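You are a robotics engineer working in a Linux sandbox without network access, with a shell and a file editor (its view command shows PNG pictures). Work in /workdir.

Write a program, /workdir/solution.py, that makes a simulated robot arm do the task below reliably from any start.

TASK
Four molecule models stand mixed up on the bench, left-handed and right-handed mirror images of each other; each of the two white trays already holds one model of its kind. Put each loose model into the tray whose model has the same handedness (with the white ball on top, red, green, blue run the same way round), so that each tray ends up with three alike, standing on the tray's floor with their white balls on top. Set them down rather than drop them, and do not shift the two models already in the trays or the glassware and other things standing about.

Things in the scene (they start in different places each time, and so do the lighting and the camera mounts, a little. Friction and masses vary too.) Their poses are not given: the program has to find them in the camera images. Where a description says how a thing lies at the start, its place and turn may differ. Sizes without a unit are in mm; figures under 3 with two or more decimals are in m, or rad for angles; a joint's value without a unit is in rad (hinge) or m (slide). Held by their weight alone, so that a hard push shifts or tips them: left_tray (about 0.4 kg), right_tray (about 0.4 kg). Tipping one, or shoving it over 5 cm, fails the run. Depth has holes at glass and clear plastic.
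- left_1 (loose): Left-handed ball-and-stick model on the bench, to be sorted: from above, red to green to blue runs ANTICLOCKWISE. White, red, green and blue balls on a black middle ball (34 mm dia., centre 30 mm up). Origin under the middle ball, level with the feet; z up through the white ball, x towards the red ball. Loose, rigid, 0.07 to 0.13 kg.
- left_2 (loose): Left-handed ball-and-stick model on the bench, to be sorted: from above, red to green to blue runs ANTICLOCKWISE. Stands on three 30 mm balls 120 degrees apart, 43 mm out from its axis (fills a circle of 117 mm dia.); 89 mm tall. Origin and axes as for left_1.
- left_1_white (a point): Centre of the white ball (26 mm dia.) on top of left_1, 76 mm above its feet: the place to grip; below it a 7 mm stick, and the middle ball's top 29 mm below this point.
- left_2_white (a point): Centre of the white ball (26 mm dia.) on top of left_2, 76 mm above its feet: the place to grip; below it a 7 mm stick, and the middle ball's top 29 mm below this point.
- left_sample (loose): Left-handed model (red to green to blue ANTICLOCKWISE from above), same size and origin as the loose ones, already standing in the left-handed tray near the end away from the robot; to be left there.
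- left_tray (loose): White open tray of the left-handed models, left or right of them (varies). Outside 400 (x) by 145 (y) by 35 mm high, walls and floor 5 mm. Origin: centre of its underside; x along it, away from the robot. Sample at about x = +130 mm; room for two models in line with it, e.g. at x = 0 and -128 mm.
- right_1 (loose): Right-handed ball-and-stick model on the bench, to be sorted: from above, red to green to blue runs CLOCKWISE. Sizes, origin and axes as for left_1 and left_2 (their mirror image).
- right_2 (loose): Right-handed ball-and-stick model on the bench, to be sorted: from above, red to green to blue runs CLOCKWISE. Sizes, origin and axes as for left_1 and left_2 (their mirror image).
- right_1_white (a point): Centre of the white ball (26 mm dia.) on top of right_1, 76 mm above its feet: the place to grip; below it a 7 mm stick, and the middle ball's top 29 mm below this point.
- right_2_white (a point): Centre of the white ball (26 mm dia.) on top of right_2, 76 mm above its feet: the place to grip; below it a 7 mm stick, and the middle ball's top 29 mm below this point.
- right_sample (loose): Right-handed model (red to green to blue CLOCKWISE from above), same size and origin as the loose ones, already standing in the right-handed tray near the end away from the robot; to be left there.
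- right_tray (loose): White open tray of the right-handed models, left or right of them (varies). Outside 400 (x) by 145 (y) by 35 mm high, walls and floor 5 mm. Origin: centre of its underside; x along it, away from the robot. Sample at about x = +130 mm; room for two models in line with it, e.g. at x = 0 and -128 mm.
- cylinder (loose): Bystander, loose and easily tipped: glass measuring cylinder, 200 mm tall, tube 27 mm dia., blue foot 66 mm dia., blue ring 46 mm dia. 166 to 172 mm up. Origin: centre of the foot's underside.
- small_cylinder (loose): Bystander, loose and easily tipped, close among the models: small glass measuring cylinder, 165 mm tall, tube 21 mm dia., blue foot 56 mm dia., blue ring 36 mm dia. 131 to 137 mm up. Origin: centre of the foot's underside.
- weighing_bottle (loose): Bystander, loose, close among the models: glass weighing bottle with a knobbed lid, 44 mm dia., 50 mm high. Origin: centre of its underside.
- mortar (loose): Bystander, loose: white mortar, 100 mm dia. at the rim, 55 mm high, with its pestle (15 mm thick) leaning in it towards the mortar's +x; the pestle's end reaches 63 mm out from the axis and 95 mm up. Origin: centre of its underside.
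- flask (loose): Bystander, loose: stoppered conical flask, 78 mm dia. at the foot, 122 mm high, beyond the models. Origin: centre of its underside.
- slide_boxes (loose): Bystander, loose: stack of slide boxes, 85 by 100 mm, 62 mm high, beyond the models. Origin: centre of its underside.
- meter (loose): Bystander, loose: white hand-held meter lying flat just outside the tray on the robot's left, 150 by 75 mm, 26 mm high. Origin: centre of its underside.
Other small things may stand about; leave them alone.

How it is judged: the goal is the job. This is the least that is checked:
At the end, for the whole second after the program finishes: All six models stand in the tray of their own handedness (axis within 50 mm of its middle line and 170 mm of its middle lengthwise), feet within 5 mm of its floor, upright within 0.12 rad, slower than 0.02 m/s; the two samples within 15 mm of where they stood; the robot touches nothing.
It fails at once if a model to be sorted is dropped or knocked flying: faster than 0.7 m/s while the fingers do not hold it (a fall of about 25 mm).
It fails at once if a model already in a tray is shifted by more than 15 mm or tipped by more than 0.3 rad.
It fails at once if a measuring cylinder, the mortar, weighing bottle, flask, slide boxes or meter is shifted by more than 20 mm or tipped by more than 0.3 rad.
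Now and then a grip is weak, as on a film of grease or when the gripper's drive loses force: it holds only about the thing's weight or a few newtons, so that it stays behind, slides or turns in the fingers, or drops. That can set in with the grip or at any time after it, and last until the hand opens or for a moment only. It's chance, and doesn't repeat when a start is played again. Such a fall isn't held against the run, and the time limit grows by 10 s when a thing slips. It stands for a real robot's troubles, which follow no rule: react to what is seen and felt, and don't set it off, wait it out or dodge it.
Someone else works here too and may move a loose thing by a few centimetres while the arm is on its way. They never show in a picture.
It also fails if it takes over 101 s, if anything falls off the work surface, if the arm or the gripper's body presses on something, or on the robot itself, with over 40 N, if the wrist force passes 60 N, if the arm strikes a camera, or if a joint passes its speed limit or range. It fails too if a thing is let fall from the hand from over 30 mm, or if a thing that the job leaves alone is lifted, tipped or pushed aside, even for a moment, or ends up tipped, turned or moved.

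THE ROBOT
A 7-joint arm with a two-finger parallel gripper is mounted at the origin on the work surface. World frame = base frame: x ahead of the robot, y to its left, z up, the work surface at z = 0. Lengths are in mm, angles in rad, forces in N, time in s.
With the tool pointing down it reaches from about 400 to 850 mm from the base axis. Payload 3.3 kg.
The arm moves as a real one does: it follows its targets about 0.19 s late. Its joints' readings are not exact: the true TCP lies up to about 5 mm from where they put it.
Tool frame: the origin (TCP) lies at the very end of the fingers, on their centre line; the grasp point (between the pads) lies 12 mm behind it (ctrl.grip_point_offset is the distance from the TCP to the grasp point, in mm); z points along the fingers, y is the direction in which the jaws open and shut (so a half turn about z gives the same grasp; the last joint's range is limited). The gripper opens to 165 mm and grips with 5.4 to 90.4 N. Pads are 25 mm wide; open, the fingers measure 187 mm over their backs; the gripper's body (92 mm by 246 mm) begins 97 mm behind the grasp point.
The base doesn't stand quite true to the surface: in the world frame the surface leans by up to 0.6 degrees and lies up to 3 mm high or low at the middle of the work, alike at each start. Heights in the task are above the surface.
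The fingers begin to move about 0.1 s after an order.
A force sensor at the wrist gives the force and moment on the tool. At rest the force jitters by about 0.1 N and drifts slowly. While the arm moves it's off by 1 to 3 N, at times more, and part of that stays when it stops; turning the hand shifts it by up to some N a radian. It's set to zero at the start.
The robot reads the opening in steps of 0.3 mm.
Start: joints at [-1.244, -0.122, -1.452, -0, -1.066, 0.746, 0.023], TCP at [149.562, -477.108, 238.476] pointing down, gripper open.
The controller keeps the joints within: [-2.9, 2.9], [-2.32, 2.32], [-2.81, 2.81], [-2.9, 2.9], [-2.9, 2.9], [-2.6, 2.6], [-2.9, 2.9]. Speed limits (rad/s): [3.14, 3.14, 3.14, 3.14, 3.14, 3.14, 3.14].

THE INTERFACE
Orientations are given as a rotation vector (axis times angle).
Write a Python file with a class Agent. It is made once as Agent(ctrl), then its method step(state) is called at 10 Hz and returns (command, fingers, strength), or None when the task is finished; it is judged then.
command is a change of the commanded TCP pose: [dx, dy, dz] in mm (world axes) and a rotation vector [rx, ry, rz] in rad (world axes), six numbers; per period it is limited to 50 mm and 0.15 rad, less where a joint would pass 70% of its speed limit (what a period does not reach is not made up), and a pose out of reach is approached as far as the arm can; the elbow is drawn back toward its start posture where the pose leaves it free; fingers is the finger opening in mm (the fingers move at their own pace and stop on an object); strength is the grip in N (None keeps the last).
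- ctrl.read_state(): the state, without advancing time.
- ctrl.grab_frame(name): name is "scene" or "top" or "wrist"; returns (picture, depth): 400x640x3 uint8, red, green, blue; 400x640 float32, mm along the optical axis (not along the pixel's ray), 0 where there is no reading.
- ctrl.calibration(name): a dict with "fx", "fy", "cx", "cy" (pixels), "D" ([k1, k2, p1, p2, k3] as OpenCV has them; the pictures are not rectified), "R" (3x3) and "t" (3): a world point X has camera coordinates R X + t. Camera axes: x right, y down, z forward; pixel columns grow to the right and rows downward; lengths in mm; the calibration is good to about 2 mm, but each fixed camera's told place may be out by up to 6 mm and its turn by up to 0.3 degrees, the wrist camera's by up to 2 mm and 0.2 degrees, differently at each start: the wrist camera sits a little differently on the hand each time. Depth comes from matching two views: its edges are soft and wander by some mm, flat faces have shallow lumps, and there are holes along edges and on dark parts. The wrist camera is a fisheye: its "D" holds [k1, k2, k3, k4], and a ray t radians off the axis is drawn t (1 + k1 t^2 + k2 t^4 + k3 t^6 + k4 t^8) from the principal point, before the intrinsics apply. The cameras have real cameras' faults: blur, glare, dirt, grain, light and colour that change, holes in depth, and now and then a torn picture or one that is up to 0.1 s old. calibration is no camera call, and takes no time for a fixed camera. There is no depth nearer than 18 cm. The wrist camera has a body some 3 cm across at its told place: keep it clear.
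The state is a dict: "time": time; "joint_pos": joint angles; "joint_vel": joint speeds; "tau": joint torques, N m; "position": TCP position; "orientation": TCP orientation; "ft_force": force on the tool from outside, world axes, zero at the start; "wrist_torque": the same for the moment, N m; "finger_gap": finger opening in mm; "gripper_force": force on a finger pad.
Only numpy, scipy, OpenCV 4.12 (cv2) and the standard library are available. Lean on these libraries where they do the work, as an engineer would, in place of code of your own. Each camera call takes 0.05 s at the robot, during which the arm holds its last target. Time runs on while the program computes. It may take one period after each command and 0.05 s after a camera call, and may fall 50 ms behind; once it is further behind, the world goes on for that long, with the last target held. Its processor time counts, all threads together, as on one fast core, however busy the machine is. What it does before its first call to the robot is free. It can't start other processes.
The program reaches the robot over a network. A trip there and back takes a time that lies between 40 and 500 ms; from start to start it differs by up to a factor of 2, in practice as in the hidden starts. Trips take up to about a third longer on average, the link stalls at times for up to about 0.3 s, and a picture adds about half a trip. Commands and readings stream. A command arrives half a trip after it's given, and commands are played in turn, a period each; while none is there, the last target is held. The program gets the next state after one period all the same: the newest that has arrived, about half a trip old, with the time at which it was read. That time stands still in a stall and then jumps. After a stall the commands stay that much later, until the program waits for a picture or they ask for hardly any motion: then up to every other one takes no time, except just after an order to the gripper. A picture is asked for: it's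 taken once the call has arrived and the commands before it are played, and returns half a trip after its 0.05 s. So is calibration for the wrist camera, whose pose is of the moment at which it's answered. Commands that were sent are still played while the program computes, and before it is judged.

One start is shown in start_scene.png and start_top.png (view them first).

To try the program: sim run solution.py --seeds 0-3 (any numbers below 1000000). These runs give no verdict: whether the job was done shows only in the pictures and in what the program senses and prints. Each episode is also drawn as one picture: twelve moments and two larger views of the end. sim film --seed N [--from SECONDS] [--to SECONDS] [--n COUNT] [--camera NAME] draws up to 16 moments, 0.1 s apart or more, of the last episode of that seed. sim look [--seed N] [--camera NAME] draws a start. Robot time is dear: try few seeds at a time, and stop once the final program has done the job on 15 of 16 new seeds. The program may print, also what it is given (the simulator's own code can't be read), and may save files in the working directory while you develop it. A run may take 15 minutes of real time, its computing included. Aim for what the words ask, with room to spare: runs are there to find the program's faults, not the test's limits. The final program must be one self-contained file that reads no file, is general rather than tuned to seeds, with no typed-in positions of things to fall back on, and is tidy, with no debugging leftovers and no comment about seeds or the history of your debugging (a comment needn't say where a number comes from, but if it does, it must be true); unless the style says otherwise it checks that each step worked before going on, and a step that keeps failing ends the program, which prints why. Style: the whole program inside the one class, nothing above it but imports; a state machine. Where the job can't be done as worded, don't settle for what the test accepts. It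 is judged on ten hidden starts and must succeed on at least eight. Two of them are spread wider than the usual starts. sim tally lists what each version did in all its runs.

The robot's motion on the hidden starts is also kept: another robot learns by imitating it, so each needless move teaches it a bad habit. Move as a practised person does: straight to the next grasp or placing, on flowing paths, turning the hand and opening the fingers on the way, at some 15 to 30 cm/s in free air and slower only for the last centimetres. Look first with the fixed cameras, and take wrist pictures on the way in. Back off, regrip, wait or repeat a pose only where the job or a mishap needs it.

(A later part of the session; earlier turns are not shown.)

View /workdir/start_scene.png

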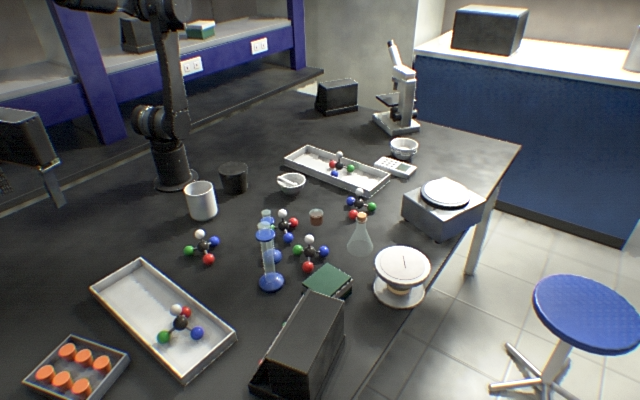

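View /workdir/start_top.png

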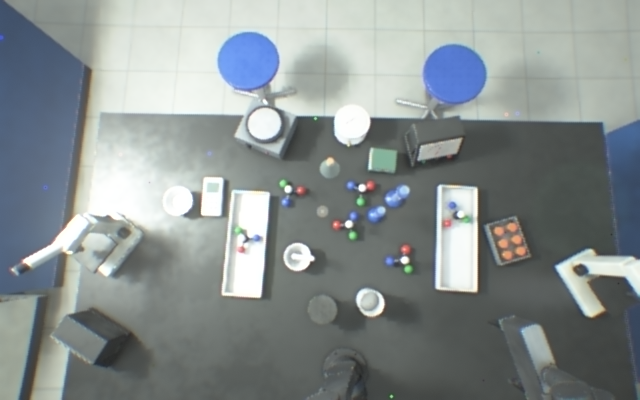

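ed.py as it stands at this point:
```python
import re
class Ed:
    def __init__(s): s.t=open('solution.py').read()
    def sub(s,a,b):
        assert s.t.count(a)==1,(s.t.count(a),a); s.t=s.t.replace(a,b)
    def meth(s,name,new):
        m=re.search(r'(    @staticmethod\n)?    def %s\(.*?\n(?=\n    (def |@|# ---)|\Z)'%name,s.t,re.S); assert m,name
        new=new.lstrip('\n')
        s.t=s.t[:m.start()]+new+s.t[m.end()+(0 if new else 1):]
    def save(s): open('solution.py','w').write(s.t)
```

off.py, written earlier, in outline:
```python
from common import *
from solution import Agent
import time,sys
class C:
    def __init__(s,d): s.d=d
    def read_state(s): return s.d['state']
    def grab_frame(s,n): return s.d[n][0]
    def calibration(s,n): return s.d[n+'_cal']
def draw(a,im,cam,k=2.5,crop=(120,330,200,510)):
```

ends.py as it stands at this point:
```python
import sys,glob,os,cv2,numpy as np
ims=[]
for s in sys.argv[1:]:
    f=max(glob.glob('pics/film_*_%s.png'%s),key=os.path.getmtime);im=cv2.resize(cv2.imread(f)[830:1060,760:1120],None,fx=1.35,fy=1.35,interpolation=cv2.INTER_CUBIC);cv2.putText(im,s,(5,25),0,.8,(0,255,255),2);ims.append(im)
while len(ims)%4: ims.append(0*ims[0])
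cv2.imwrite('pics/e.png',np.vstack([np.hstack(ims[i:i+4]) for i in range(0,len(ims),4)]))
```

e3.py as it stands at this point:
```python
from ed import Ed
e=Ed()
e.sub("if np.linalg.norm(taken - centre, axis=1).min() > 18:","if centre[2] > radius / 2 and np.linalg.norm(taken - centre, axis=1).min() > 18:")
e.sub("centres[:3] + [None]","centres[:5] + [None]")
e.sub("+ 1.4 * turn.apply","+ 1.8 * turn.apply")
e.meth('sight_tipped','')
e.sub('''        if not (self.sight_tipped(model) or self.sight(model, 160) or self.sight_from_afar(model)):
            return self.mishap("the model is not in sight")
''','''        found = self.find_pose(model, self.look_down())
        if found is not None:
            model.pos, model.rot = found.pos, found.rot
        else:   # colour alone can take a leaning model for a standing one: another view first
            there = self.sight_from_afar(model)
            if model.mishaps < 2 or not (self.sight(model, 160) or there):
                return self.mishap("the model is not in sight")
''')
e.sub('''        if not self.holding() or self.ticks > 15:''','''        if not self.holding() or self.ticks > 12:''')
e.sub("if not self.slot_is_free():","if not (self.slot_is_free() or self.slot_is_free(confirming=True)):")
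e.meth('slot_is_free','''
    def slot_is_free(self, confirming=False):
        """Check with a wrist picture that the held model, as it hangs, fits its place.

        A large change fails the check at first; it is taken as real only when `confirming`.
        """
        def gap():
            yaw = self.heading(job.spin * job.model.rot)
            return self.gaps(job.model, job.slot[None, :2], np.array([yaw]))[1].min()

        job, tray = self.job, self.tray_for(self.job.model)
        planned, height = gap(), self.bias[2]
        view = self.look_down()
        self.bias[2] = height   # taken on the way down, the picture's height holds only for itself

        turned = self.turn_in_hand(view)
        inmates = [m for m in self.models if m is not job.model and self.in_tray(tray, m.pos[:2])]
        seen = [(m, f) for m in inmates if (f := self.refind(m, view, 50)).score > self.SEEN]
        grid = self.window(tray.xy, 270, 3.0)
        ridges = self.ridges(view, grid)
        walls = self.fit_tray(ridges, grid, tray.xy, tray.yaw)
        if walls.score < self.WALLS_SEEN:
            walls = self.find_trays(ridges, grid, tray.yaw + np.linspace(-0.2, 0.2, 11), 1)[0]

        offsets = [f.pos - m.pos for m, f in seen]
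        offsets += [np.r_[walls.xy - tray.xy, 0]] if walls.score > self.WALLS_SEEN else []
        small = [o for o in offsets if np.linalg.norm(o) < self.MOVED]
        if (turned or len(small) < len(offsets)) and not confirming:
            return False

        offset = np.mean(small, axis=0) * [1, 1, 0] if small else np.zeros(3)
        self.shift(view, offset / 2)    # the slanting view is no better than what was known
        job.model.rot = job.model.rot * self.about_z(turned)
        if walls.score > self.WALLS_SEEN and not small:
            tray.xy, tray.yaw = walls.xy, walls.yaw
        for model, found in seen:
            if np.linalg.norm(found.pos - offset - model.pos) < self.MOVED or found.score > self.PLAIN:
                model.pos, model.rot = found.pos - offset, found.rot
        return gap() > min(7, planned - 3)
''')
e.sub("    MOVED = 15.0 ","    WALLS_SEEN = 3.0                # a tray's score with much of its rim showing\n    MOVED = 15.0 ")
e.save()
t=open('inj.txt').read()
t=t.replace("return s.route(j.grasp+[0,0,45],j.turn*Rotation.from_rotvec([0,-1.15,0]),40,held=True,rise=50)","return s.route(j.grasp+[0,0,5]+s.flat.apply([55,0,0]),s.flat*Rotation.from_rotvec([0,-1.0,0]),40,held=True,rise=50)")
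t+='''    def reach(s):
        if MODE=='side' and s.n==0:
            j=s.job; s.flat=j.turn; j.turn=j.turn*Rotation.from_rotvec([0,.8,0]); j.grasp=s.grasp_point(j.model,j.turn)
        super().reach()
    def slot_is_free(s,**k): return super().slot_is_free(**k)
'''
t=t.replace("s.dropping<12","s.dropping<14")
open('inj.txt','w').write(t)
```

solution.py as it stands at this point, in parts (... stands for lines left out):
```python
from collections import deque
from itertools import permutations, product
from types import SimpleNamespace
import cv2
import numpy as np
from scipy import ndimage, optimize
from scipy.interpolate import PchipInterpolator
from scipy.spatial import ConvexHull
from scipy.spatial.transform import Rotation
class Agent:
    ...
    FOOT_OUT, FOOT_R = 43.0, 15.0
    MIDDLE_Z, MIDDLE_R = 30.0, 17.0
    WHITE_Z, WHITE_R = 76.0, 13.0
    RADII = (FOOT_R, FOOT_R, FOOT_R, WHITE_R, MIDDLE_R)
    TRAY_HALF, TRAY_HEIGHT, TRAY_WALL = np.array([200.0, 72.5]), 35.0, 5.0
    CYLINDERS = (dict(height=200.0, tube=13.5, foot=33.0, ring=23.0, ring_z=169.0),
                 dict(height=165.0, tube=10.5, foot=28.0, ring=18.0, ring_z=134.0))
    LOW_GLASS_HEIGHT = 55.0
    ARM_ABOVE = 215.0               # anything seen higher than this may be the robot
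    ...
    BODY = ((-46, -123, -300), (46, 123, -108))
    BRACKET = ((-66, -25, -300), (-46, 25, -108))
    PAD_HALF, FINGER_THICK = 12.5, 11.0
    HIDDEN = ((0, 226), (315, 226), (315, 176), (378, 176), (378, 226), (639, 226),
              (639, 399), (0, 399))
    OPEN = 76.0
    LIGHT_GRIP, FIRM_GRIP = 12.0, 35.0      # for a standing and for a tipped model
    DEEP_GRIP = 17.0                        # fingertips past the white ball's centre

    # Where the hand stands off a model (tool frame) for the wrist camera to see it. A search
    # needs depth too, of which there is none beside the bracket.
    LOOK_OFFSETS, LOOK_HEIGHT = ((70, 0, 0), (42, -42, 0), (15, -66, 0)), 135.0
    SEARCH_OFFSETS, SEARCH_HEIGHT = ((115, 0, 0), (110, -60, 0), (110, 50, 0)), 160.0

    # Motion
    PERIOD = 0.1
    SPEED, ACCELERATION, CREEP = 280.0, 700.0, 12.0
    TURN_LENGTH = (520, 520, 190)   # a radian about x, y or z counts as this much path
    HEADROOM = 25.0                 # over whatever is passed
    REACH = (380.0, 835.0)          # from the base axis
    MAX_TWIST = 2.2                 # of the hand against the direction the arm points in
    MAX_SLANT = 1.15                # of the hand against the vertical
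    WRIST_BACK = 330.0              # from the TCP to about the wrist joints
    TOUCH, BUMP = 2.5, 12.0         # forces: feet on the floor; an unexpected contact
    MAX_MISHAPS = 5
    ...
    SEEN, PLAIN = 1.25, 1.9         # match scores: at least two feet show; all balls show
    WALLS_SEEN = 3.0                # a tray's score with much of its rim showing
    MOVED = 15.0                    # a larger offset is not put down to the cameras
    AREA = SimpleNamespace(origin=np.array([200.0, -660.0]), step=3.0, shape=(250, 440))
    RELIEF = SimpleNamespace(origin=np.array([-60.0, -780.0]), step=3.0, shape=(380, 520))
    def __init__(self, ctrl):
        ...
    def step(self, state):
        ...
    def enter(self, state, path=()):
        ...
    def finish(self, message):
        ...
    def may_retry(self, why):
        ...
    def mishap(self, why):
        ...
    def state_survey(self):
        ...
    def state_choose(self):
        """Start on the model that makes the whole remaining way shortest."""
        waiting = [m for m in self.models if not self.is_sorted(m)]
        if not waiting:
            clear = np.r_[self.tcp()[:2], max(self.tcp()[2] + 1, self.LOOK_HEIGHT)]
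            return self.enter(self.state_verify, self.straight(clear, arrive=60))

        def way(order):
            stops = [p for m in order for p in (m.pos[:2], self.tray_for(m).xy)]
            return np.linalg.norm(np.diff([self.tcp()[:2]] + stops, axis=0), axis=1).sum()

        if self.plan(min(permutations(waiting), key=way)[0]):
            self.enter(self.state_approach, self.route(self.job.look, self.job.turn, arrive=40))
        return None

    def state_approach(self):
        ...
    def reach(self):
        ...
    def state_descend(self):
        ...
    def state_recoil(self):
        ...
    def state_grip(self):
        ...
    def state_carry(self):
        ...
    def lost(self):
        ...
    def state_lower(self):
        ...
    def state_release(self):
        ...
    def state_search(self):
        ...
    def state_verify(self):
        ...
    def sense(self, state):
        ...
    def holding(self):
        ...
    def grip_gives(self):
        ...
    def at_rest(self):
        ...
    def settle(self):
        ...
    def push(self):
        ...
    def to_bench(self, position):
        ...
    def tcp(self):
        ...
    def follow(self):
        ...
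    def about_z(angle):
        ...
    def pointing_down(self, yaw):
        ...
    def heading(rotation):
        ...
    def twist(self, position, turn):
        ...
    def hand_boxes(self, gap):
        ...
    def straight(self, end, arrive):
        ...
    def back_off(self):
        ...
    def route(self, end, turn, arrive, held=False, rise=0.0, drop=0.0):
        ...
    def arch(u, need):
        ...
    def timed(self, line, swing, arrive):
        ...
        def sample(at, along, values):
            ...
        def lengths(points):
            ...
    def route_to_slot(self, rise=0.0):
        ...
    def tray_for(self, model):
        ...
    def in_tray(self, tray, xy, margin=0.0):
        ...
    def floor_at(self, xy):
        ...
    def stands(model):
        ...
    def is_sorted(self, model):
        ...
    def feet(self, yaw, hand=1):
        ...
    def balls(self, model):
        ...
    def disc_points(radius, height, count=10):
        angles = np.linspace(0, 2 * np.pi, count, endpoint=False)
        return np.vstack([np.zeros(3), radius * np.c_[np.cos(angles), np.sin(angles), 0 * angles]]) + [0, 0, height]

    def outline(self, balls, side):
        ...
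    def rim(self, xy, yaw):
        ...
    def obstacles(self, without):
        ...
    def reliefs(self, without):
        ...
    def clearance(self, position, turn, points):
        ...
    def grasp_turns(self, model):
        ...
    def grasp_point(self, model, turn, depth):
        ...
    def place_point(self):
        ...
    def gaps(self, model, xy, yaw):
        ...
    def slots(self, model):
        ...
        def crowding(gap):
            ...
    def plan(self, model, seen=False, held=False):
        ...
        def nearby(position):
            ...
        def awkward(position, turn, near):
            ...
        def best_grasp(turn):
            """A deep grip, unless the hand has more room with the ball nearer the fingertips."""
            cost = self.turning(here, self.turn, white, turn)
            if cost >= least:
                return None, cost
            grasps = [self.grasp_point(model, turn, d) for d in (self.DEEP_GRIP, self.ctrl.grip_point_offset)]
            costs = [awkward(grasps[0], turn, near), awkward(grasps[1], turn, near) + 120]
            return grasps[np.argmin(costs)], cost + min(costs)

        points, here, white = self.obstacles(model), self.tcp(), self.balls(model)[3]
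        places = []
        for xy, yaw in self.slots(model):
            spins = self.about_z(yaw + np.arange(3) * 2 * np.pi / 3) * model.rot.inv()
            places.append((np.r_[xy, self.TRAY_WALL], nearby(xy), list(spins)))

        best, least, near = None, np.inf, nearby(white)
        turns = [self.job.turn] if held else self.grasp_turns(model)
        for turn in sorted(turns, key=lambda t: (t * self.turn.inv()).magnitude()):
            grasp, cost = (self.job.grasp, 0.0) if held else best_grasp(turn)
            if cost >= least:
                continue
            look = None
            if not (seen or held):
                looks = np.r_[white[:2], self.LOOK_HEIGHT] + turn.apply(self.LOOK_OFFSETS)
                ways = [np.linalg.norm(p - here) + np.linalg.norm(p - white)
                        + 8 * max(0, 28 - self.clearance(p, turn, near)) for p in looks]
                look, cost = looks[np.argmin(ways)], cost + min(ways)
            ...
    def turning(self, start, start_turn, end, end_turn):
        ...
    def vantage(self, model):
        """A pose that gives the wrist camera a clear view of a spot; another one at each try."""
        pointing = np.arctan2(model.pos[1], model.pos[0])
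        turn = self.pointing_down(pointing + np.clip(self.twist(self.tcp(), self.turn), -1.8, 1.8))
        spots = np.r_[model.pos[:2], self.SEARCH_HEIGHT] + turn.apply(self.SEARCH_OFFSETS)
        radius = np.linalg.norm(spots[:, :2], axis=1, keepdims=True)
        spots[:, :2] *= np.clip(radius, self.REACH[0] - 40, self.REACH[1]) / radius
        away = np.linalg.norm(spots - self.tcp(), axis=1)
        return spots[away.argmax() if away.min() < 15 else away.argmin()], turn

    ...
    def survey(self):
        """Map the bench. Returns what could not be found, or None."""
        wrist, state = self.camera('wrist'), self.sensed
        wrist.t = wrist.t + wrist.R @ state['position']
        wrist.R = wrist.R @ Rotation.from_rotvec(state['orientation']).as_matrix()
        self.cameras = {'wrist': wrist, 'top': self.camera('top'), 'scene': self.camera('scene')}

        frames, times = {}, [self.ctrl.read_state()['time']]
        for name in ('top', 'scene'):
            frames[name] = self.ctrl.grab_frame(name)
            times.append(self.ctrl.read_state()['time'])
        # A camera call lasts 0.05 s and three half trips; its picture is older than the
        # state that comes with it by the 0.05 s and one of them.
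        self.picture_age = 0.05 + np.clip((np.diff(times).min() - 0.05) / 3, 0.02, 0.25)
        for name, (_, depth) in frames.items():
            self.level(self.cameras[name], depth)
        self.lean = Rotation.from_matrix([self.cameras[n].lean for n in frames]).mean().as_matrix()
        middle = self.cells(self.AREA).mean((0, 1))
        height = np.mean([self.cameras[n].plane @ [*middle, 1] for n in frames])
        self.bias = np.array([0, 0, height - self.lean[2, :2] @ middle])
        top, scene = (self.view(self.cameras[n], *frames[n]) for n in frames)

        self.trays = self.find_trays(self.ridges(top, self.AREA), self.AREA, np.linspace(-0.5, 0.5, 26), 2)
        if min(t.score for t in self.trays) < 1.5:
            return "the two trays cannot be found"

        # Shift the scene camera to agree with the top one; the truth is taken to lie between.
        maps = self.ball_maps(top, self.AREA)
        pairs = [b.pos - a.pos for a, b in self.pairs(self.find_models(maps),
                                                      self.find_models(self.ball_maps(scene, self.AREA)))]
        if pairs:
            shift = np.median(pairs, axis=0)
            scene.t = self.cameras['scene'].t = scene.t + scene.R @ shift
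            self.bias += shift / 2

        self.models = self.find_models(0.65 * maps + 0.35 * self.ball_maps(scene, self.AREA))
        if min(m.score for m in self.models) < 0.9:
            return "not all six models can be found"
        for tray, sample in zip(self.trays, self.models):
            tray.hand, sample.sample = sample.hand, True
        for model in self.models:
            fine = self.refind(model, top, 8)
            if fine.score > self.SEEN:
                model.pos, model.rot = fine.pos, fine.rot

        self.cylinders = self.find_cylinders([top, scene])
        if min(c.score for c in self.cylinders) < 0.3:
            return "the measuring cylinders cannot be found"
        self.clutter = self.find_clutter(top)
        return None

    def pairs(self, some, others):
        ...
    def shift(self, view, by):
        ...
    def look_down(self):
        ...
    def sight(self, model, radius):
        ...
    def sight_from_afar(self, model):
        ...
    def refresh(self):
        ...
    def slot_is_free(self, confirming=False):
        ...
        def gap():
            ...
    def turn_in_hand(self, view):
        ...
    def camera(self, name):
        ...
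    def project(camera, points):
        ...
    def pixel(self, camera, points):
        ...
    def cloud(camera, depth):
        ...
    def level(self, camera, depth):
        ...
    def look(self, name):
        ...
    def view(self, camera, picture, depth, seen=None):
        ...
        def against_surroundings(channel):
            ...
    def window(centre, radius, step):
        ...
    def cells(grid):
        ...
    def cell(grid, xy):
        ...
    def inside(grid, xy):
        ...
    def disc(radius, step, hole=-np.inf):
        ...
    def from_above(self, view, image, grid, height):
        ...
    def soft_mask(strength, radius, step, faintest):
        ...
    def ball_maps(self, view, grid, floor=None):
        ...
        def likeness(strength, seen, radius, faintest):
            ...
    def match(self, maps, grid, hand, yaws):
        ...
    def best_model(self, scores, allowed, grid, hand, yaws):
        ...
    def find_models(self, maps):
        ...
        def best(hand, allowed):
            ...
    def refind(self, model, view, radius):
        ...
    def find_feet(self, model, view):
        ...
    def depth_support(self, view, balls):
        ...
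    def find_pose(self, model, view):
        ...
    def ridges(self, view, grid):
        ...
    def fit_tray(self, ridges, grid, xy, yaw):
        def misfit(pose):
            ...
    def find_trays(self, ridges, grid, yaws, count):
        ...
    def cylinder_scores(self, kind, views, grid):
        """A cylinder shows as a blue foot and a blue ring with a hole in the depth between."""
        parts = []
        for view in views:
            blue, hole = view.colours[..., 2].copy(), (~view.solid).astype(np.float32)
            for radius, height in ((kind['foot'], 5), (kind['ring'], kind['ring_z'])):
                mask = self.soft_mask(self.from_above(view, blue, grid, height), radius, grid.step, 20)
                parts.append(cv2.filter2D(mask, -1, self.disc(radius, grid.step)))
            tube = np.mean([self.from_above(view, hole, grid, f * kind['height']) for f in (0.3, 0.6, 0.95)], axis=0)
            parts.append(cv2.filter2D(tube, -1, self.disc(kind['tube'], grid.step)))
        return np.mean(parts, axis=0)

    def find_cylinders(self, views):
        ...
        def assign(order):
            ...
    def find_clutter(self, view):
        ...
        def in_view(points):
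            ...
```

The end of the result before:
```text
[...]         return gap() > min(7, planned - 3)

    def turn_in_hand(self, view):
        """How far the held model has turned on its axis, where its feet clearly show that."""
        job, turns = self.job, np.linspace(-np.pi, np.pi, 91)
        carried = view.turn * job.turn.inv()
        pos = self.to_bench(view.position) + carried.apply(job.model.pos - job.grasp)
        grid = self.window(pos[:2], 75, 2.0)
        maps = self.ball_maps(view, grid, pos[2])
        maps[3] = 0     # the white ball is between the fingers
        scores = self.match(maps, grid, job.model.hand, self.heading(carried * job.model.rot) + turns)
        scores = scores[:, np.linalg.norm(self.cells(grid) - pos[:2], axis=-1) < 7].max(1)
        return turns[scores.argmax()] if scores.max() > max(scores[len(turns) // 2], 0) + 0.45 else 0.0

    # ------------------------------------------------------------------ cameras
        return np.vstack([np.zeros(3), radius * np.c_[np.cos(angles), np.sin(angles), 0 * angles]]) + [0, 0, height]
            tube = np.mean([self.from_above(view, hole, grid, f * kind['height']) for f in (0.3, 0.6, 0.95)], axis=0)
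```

```bash
cd /workdir; cat > e8.py <<'E'
from ed import Ed
e=Ed()
e.sub('''        turns = [self.job.turn] if held else self.grasp_turns(model)
        for turn in sorted(turns, key=lambda t: (t * self.turn.inv()).magnitude()):
''','''        for turn in [self.job.turn] if held else turns():
''')
e.sub('''        points, here, white = self.obstacles(model)''','''        def turns():
            """The usual grasps; then, if the best so far is cramped, ones that lean aside."""
            usual = sorted(self.grasp_turns(model), key=lambda t: (t * self.turn.inv()).magnitude())
            yield from usual
            if best is None or self.clearance(best.grasp, best.turn, near) < 10:
                leans = Rotation.from_rotvec([[0, 0.3, 0], [0, -0.3, 0], [0.2, 0, 0], [-0.2, 0, 0]])
                yield from (turn * lean for turn in usual for lean in leans)

        points, here, white = self.obstacles(model)''')
e.sub("looks = np.r_[white[:2], self.LOOK_HEIGHT] + turn.apply(self.LOOK_OFFSETS)","looks = white + turn.apply(self.LOOK_OFFSETS)")
e.sub("np.r_[model.pos[:2], self.SEARCH_HEIGHT]","np.r_[model.pos[:2], self.WHITE_Z]")
e.sub('''    # Where the hand stands off a model (tool frame) for the wrist camera to see it. A search
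    # needs depth too, of which there is none beside the bracket.
    LOOK_OFFSETS, LOOK_HEIGHT = ((70, 0, 0), (42, -42, 0), (15, -66, 0)), 135.0
    SEARCH_OFFSETS, SEARCH_HEIGHT = ((115, 0, 0), (110, -60, 0), (110, 50, 0)), 160.0
''','''    # Where the TCP stands off a white ball (tool frame) for the wrist camera to see the model.
    # A search needs depth too, of which there is none beside the bracket.
    LOOK_OFFSETS = ((70, 0, -60), (42, -42, -60), (15, -66, -60))
    SEARCH_OFFSETS = ((115, 0, -85), (110, -60, -85), (110, 50, -85))
''')
e.sub('''            clear = np.r_[self.tcp()[:2], max(self.tcp()[2] + 1, self.LOOK_HEIGHT)]
''','''            clear = np.r_[self.tcp()[:2], max(self.tcp()[2] + 1, self.WHITE_Z + 65)]
''')
e.sub('''        return np.vstack([np.zeros(3), radius * np.c_[np.cos(angles), np.sin(angles), 0 * angles]]) + [0, 0, height]
''','''        edge = radius * np.c_[np.cos(angles), np.sin(angles)]
        return np.insert(np.vstack([[0, 0], edge]), 2, height, axis=1)
''')
e.sub('''            tube = np.mean([self.from_above(view, hole, grid, f * kind['height']) for f in (0.3, 0.6, 0.95)], axis=0)
''','''            tube = np.mean([self.from_above(view, hole, grid, share * kind['height'])
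                            for share in (0.3, 0.6, 0.95)], axis=0)
''')
e.sub('''        # A camera call lasts 0.05 s and three half trips; its picture is older than the
        # state that comes with it by the 0.05 s and one of them.''','''        # A camera call lasts 0.05 s and about three half trips; its picture is older than
        # the state that comes with it by about the 0.05 s and one of them.''')
e.save()
E
python3 e8.py; cat > fuzz.py <<'E'
from off import *
import copy
rng=np.random.default_rng(1)
A=[]
for d in S:
    a=Agent(C(d));a.sense(d['state']);a.survey();a.settle();A.append(a)
a=A[0];t=a.trays[0];s=a.models[0];ms=[m for m in a.models[2:] if m.hand==s.hand];keep=copy.deepcopy(a.models)
for x in range(-20,100,10):
    g=[]
    for k in range(10):
        for m,q in zip(a.models,keep): m.pos,m.rot=q.pos,q.rot
        s.pos=np.r_[t.xy,5]+a.about_z(t.yaw).apply([x,rng.uniform(-9,9),0]);s.rot=a.about_z(k*.21);w=99
        for m in ms:
            sl=a.slots(m)
            if not sl: w=-1;break
            xy,yaw=sl[k%len(sl)];w=min(w,a.gaps(m,xy[None],np.array([yaw]))[1].min());m.pos=np.r_[xy,5];m.rot=a.about_z(yaw)
        g.append(int(w))
    print(x,g)
a.models=keep
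res=[]
for it in range(96):
    a=A[it%12];keep=copy.deepcopy(a.models);a.settle();a.current=a.state_choose
    m=a.models[2+rng.integers(4)];c=min(a.cylinders,key=lambda c:np.linalg.norm(c.xy-m.pos[:2]))
    for _ in range(30):
        old=m.pos;dv=c.xy-m.pos[:2];m.pos=old+np.r_[dv/np.linalg.norm(dv)*rng.uniform(10,35)+rng.normal(0,6,2),0]
        if np.linalg.norm(a.obstacles(m)[:,None,:2]-a.balls(m)[:,:2],axis=-1).min()>18: break
        m.pos=old
    hc=mc=99;n=0;lean=0;cpu=0;big=0
    def run(path,held=False):
        global hc,mc,n,big
        j=a.job;o=a.obstacles(j.model);o=o[(o[:,0]>150)&(o[:,0]<950)];a.enter(a.state_choose,path)
        while a.path:
            c=a.follow();n+=1;big=max(big,np.linalg.norm(c[3:]));p=a.tcp();q=o[np.linalg.norm(o[:,:2]-p[:2],axis=1)<200];hc=min(hc,a.clearance(p,a.turn,q))
            if held and len(q) and p[2]>j.grasp[2]+30:
                b=p+(a.turn*j.turn.inv()).apply(a.balls(j.model)-j.grasp);mc=min(mc,np.linalg.norm(q[:,None]-b,axis=-1).min()-15)
    for k in range(4):
        t=time.time();a.pace=0;a.state_choose();cpu=max(cpu,time.time()-t)
        if a.current is None: hc=-1;break
        j=a.job;lean+=j.turn.as_matrix()[2,2]>-.99;run(list(a.path));a.reach();run(list(a.path));a.pace=0;run(a.route_to_slot(35),True);run(a.straight(a.place_point(),20))
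        j.model.pos,j.model.rot=j.slot,j.spin*j.model.rot
    res.append((hc,mc,n,lean,cpu,big));a.models=keep
res=np.array(res);print(np.sort(res[:,0])[:10],np.sort(res[:,1])[:10],res.max(0),res.mean(0))
E
python3 fuzz.py
```

```text
-20 [15, 19, 18, 18, 14, 14, 14, 18, 18, 18]
-10 [18, 18, 18, 18, 18, 18, 18, 18, 18, 18]
0 [18, 18, 18, 18, 18, 18, 18, 18, 18, 18]
10 [17, 18, 18, 18, 18, 18, 18, 18, 18, 18]
20 [14, 18, 18, 18, 18, 15, 18, 18, 18, 14]
30 [12, 18, 16, 18, 16, 15, 16, 18, 14, 14]
40 [11, 10, 17, 14, 15, 15, 15, 15, 14, 10]
50 [10, 14, 16, 18, 14, 14, 13, 13, 17, 14]
60 [14, 17, 18, 16, 18, 14, 13, 18, 18, 16]
70 [18, 18, 18, 14, 14, 14, 18, 18, 18, 18]
80 [18, 18, 18, 18, 18, 18, 18, 18, 18, 18]
90 [18, 18, 18, 18, 18, 18, 18, 18, 18, 18]
[0. 0. 0. 0. 0. 0. 0. 0. 0. 0.] [ 5.853  6.838  8.378  8.383  9.485 10.19  10.19  10.19  10.19  10.19 ] [  0.     27.431 258.      1.      0.102   0.137] [  0.     21.152 223.438   0.219   0.047   0.072]
```

```bash
cd /workdir; python3 - <<'E'
t=open('fuzz.py').read()
t=t.replace("range(-20,100,10)","[]").replace("a.clearance(p,a.turn,q)","clr(a,p,q)")
t=t.replace("A=[]","""B=np.array([Agent.BODY,Agent.BRACKET,((-12.5,38,-108),(12.5,49,0)),((-12.5,-49,-108),(12.5,-38,0))],float)
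def clr(a,p,q):
    l=((q-p)@a.turn.as_matrix())[:,None];return np.linalg.norm(np.maximum(np.maximum(B[:,0]-l,l-B[:,1]),0),axis=-1).min(initial=99)
A=[]""")
open('fuzz.py','w').write(t)
E
python3 fuzz.py; mv runs/* old; sed -i 's/s.grasp_point(j.model,j.turn)/s.grasp_point(j.model,j.turn,11.5)/' inj.txt
for m in wall side; do (cat solution.py wrap.txt inj.txt; echo "MODE='$m'") > dev_$m.py; done; sim run dev_wall.py --seeds 4;  sim run dev_side.py --seeds 3; grep -v " F \[.*score" runs/*.txt | grep -A10 " search" | cut -c15-170
```

```text
[10.069 11.173 11.217 15.651 16.974 17.393 17.833 18.135 18.216 18.216] [ 6.726  8.936  9.485 10.19  10.19  10.19  10.19  10.19  10.19  10.19 ] [ 24.397  27.431 256.      1.      0.095   0.137] [ 21.282  21.2   223.052   0.167   0.043   0.073]
seed 4: ran (43.88 s, 2.03 s of it while the program computed)
  peaks (forces smoothed over 0.04 s; joint_speed as a share of its limit): {'wrist_N': 17.11, 'joint_speed': 0.28}
  printed:
    runs/217593735
    9.8 s: the model slipped from the fingers; trying again.
    Done at 42.3 s: three alike in each tray.
seed 4 drawn, picture: /workdir/pics/film_42_4.png
1 run
seed 3: ran (49.63 s, 1.54 s of it while the program computed)
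  peaks (forces smoothed over 0.04 s; joint_speed as a share of its limit): {'wrist_N': 12.55, 'joint_speed': 0.58}; upsets: ['left_1 was moved 25 mm at 36.2 s']
  printed:
    runs/217656760
    11.4 s: the model slipped from the fingers; trying again.
    37.0 MOVED [  0.   0.   0.   0.   0.   0.   0.   0.   0.   0.   0.   0.   0.   0. -13.  21.]
    Done at 48.1 s: three alike in each tray.
seed 3 drawn, picture: /workdir/pics/film_43_3.png
1 run
.txt:9.83 search 13 [409.5 368.6 138.3] F [ 0.5 -0.2  0.1] gap 5.3 bias [10.   2.  -1.9]
.txt:11.62     pose (array([400.5, 368.2,  18.9]), np.float64(27.39025655525432))
.txt:11.62     plan {'seen': True} room 33 32 gap 19 [424.7 349.   69.9] [444.7 457.9   5. ] [-0.2  0.1 -1. ] [ 0.1 -0.2 -1. ]
.txt:11.62 descend 14 [311.1 428.4 161.8] F [ 0.5 -0.1 -0.1] gap 76.0 bias [10.   2.  -3.5]
.txt:13.12 grip 0 [425.2 348.6  95.4] F [ 0.8 -0.3 -1.1] gap 76.0 bias [10.   2.  -3.5]
.txt:13.68 carry 15 [424.  350.3  70.7] F [ 0.5 -0.3  1.4] gap 24.6 bias [10.   2.  -3.5]
.txt:15.46     refind [1] 50 W [-7. -1.  0.] 0.00 score 2.47
.txt:15.46     tray [-5.5  0.2] 0.012 3.3
.txt:15.46 lower 17 [447.4 453.4 115.2] F [-0.5  0.9 -1.4] gap 24.6 bias [ 6.9  1.8 -3.5]
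.txt:16.66 release 1 [447.1 455.1  63.6] F [-0.8 -0.4  2.8] gap 24.6 bias [ 6.9  1.8 -3.5]
.txt:17.15 choose 0 [448.2 455.9  61.9] F [0.2 0.3 0.1] gap 66.0 bias [ 6.9  1.8 -3.5]

.txt:11.38 search 27 [ 487.4 -170.8   75.2] F [-0.1 -0.1 -0.5] gap 6.3 bias [ 5.3  3.5 -1.6]
.txt:14.55     pose (array([ 541.1, -196.4,   40.6]), np.float64(111.58808795966269))
.txt:14.55     plan {'seen': True} room 15 12 gap 19 [ 485.8 -174.3   14.3] [ 317.2 -406.2    5. ] [ 0.8  0.3 -0.6] [ 0.5  0.8 -0.4]
.txt:14.55 descend 32 [447.6 -62.4 159.6] F [-0.3 -0.2 -0.5] gap 76.0 bias [ 5.3  3.5 -1.3]
.txt:17.85 grip 0 [ 484.3 -178.    33.4] F [-1.   0.9 -1. ] gap 76.0 bias [ 5.3  3.5 -1.3]
.txt:18.35 carry 45 [ 486.2 -173.9   14.6] F [-0.  -0.3  0.6] gap 24.6 bias [ 5.3  3.5 -1.3]
.txt:23.05     refind [0] 50 W [-7. -8.  0.] -0.06 score 2.04
.txt:23.05     tray [-3.5 -0.2] -0.018 3.4
.txt:23.05 lower 26 [ 329.3 -400.3  122.3] F [ 0.1 -0.4 -1.8] gap 24.6 bias [ 2.6  1.5 -1.3]
.txt:24.46 release 1 [ 325.4 -403.3   77.2] F [0.4 1.2 4.9] gap 24.6 bias [ 2.6  1.5 -1.3]
.txt:24.83 choose 0 [ 325.  -404.2   74.2] F [-0.1 -0.4 -0.1] gap 59.7 bias [ 2.6  1.5 -1.3]
```

```bash
cd /workdir; md5sum solution.py; sim run solution.py --seeds 100-115 | grep -v -E "drawn|printed:" | sed 's/(forces smoothed.*limit)//'; python3 ends.py $(seq 100 115); sim film --seed 100 --n 2 --camera top; sim film --seed 100 --n 2 --camera scene; python3 -c "
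import cv2,glob
for f in glob.glob('pics/part*_100.png'): print(f,cv2.imread(f).shape)"
```

View /workdir/pics/e.png

```text
82952e470456d7d72c1f721249e33998  solution.py
seed 100: ran (35.73 s, 1.19 s of it while the program computed)
  peaks : {'wrist_N': 14.45, 'joint_speed': 0.33}
    Done at 34.3 s: three alike in each tray.
seed 101: ran (34.6 s, 1.36 s of it while the program computed)
  peaks : {'wrist_N': 25.16, 'joint_speed': 0.27}
    Done at 33.1 s: three alike in each tray.
seed 102: stopped at 28.91 s: the force at the wrist passed 60 N (28.91 s, 1.19 s of it while the program computed)
  peaks : {'wrist_N': 63.12, 'joint_speed': 0.22}; upsets: ['left_1 was moved 26 mm at 3.2 s']
    27.5 s: the model slipped from the fingers; trying again.
seed 103: ran (34.22 s, 1.4 s of it while the program computed)
  peaks : {'wrist_N': 16.17, 'joint_speed': 0.31}; upsets: ['left_1 was moved 18 mm at 3.2 s']
    Done at 32.8 s: three alike in each tray.
seed 104: ran (39.19 s, 1.48 s of it while the program computed)
  peaks : {'wrist_N': 16.0, 'joint_speed': 0.32}
    29.0 s: the model slipped from the fingers; trying again.
    Done at 37.7 s: three alike in each tray.
seed 105: ran (31.97 s, 1.36 s of it while the program computed)
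  peaks : {'wrist_N': 14.24, 'joint_speed': 0.24}; upsets: ['left_1 was moved 29 mm at 11.0 s']
    Done at 30.5 s: three alike in each tray.
seed 106: ran (35.49 s, 1.28 s of it while the program computed)
  peaks : {'wrist_N': 11.41, 'joint_speed': 0.3}
    Done at 34.0 s: three alike in each tray.
seed 107: ran (34.63 s, 1.36 s of it while the program computed)
  peaks : {'wrist_N': 13.42, 'joint_speed': 0.27}
    Done at 33.2 s: three alike in each tray.
seed 108: ran (39.31 s, 1.45 s of it while the program computed)
  peaks : {'wrist_N': 13.57, 'joint_speed': 0.31}; upsets: ['left_1 was moved 27 mm at 2.9 s']
    5.8 s: the model slipped from the fingers; trying again.
    Done at 37.9 s: three alike in each tray.
seed 109: ran (34.01 s, 1.12 s of it while the program computed)
  peaks : {'wrist_N': 19.56, 'joint_speed': 0.35}
    Done at 32.5 s: three alike in each tray.
seed 110: ran (34.06 s, 1.32 s of it while the program computed)
  peaks : {'wrist_N': 13.31, 'joint_speed': 0.25}
    Done at 32.6 s: three alike in each tray.
seed 111: ran (36.47 s, 1.38 s of it while the program computed)
  peaks : {'wrist_N': 15.98, 'joint_speed': 0.24}
    Done at 35.0 s: three alike in each tray.
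seed 112: ran (36.59 s, 1.28 s of it while the program computed)
  peaks : {'wrist_N': 13.39, 'joint_speed': 0.37}
    Done at 35.1 s: three alike in each tray.
seed 113: ran (43.13 s, 1.47 s of it while the program computed)
  peaks : {'wrist_N': 15.14, 'joint_speed': 0.25}
    20.4 s: the model slipped from the fingers; trying again.
    24.5 s: the model slipped from the fingers; trying again.
    Done at 41.6 s: three alike in each tray.
seed 114: ran (36.41 s, 1.3 s of it while the program computed)
  peaks : {'wrist_N': 17.5, 'joint_speed': 0.32}
    Done at 34.9 s: three alike in each tray.
seed 115: ran (35.8 s, 1.37 s of it while the program computed)
  peaks : {'wrist_N': 15.51, 'joint_speed': 0.24}
    Done at 34.3 s: three alike in each tray.
16 run
picture: /workdir/pics/part_1_100.png
picture: /workdir/pics/part_2_100.png
pics/part_2_100.png (450, 1200, 3)
pics/part_1_100.png (450, 1200, 3)
```

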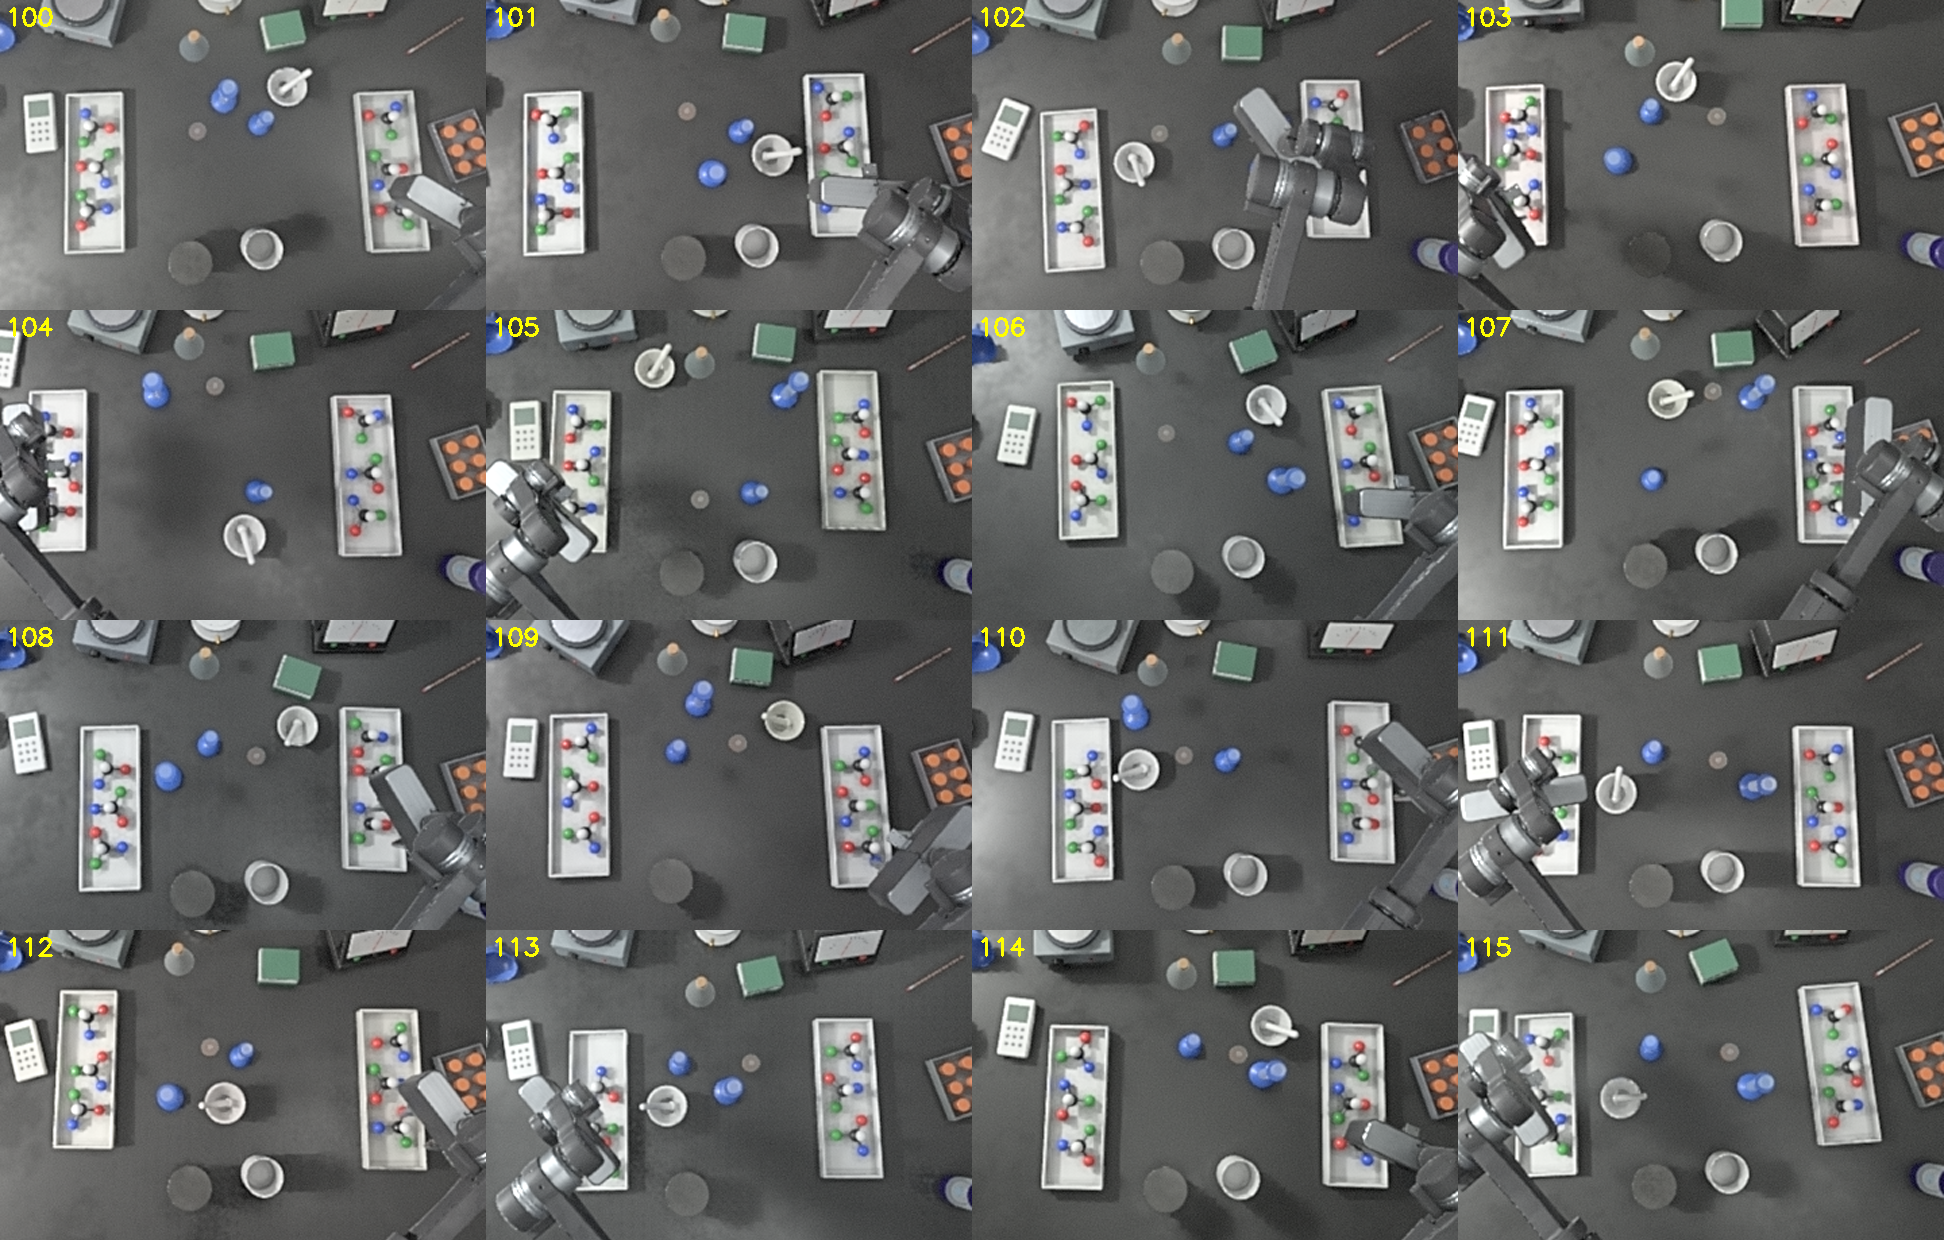

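```bash
cd /workdir; f=$(sim film --seed 102 --from 26.6 --to 28.9 --n 12 --camera scene | awk '{print $NF}'); cp $f pics/a.png; f=$(sim film --seed 102 --from 27.4 --to 28.9 --n 6 --camera wrist | awk '{print $NF}'); cp $f pics/b.png
```

View /workdir/pics/a.png

View /workdir/pics/b.png

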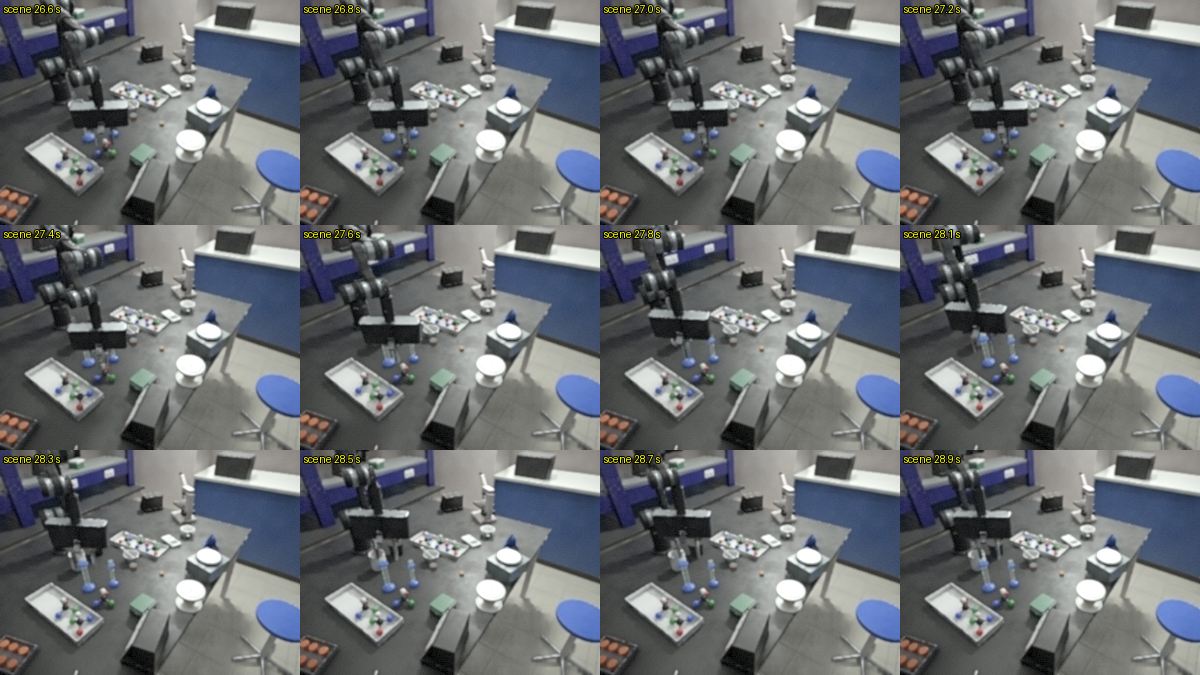

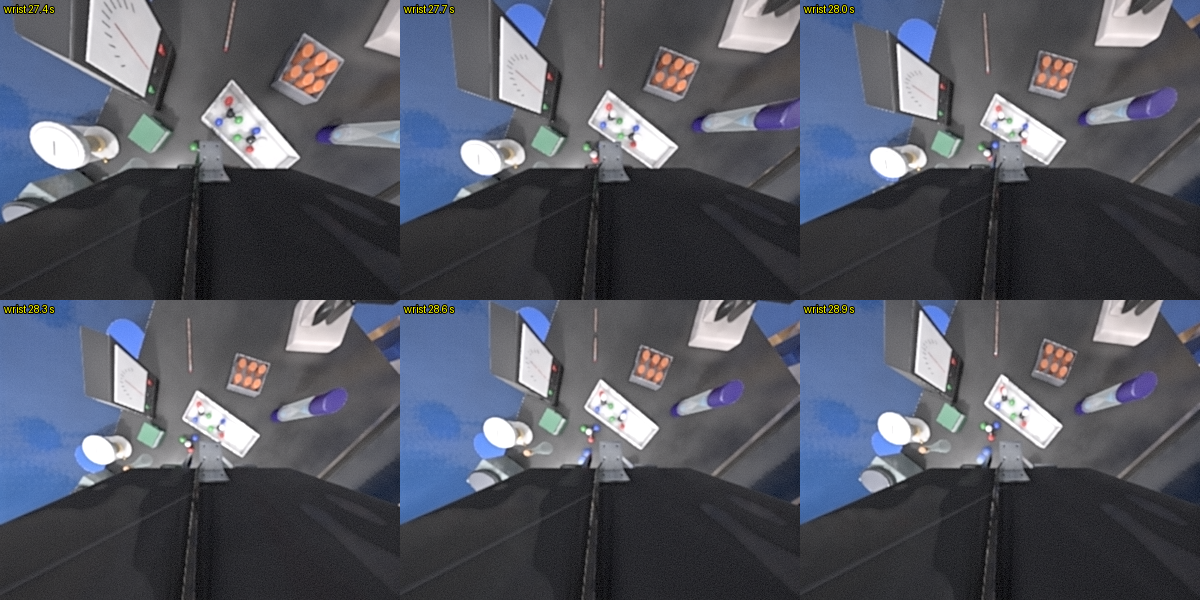

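```bash
cd /workdir; python3 - <<'E'
t=open('fuzz.py').read()
t=t.replace("a.reach();run(list(a.path));a.pace=0;","""a.reach();run(list(a.path));a.pace=0
        run(a.route_to_slot(35)[:6],True);a.pace=0
        for _ in range(2): run(a.route(*a.vantage(j.model),arrive=20))
        assert a.plan(j.model,seen=True);j=a.job;a.reach();run(list(a.path));a.pace=0;""")
open('fuzz.py','w').write(t)
E
echo before; python3 fuzz.py
cat > e9.py <<'E'
from ed import Ed
e=Ed()
e.sub('''        away = np.linalg.norm(spots - self.tcp(), axis=1)
''','''        points = self.obstacles(None)
        points = points[np.linalg.norm(points[:, :2] - model.pos[:2], axis=1) < 400]
        for spot in spots:
            while self.clearance(spot, turn, points) < self.HEADROOM:
                spot[2] += 15
        away = np.linalg.norm(spots - self.tcp(), axis=1)
''')
e.sub("A pose that gives the wrist camera a clear view of a spot; another one at each try.","A free pose from which the wrist camera sees a model's spot; another one at each try.")
e.sub('''                ways = [np.linalg.norm(p - here) + np.linalg.norm(p - white)
                        + 8 * max(0, 28 - self.clearance(p, turn, near)) for p in looks]
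''','''                rooms = np.array([self.clearance(p, turn, near) for p in looks])
                ways = (np.linalg.norm(looks - here, axis=1) + np.linalg.norm(looks - white, axis=1)
                        + np.where(rooms < 12, np.inf, 8 * np.maximum(0, 28 - rooms)))
''')
e.save()
E
python3 e9.py; echo after; python3 fuzz.py
```

```text
before
[0. 0. 0. 0. 0. 0. 0. 0. 0. 0.] [ 6.726  8.965  9.485 10.19  10.19  10.19  10.19  10.19  10.19  10.19 ] [ 24.148  27.968 408.      1.      0.104   0.143] [ 10.178  21.011 371.083   0.177   0.046   0.081]
after
[10.069 10.994 11.217 14.999 15.275 15.651 16.974 17.032 17.393 17.833] [ 6.726  8.965  9.485 10.19  10.19  10.19  10.19  10.19  10.19  10.19 ] [ 24.974  27.968 407.      1.      0.107   0.143] [ 20.818  21.011 367.062   0.177   0.048   0.081]
```

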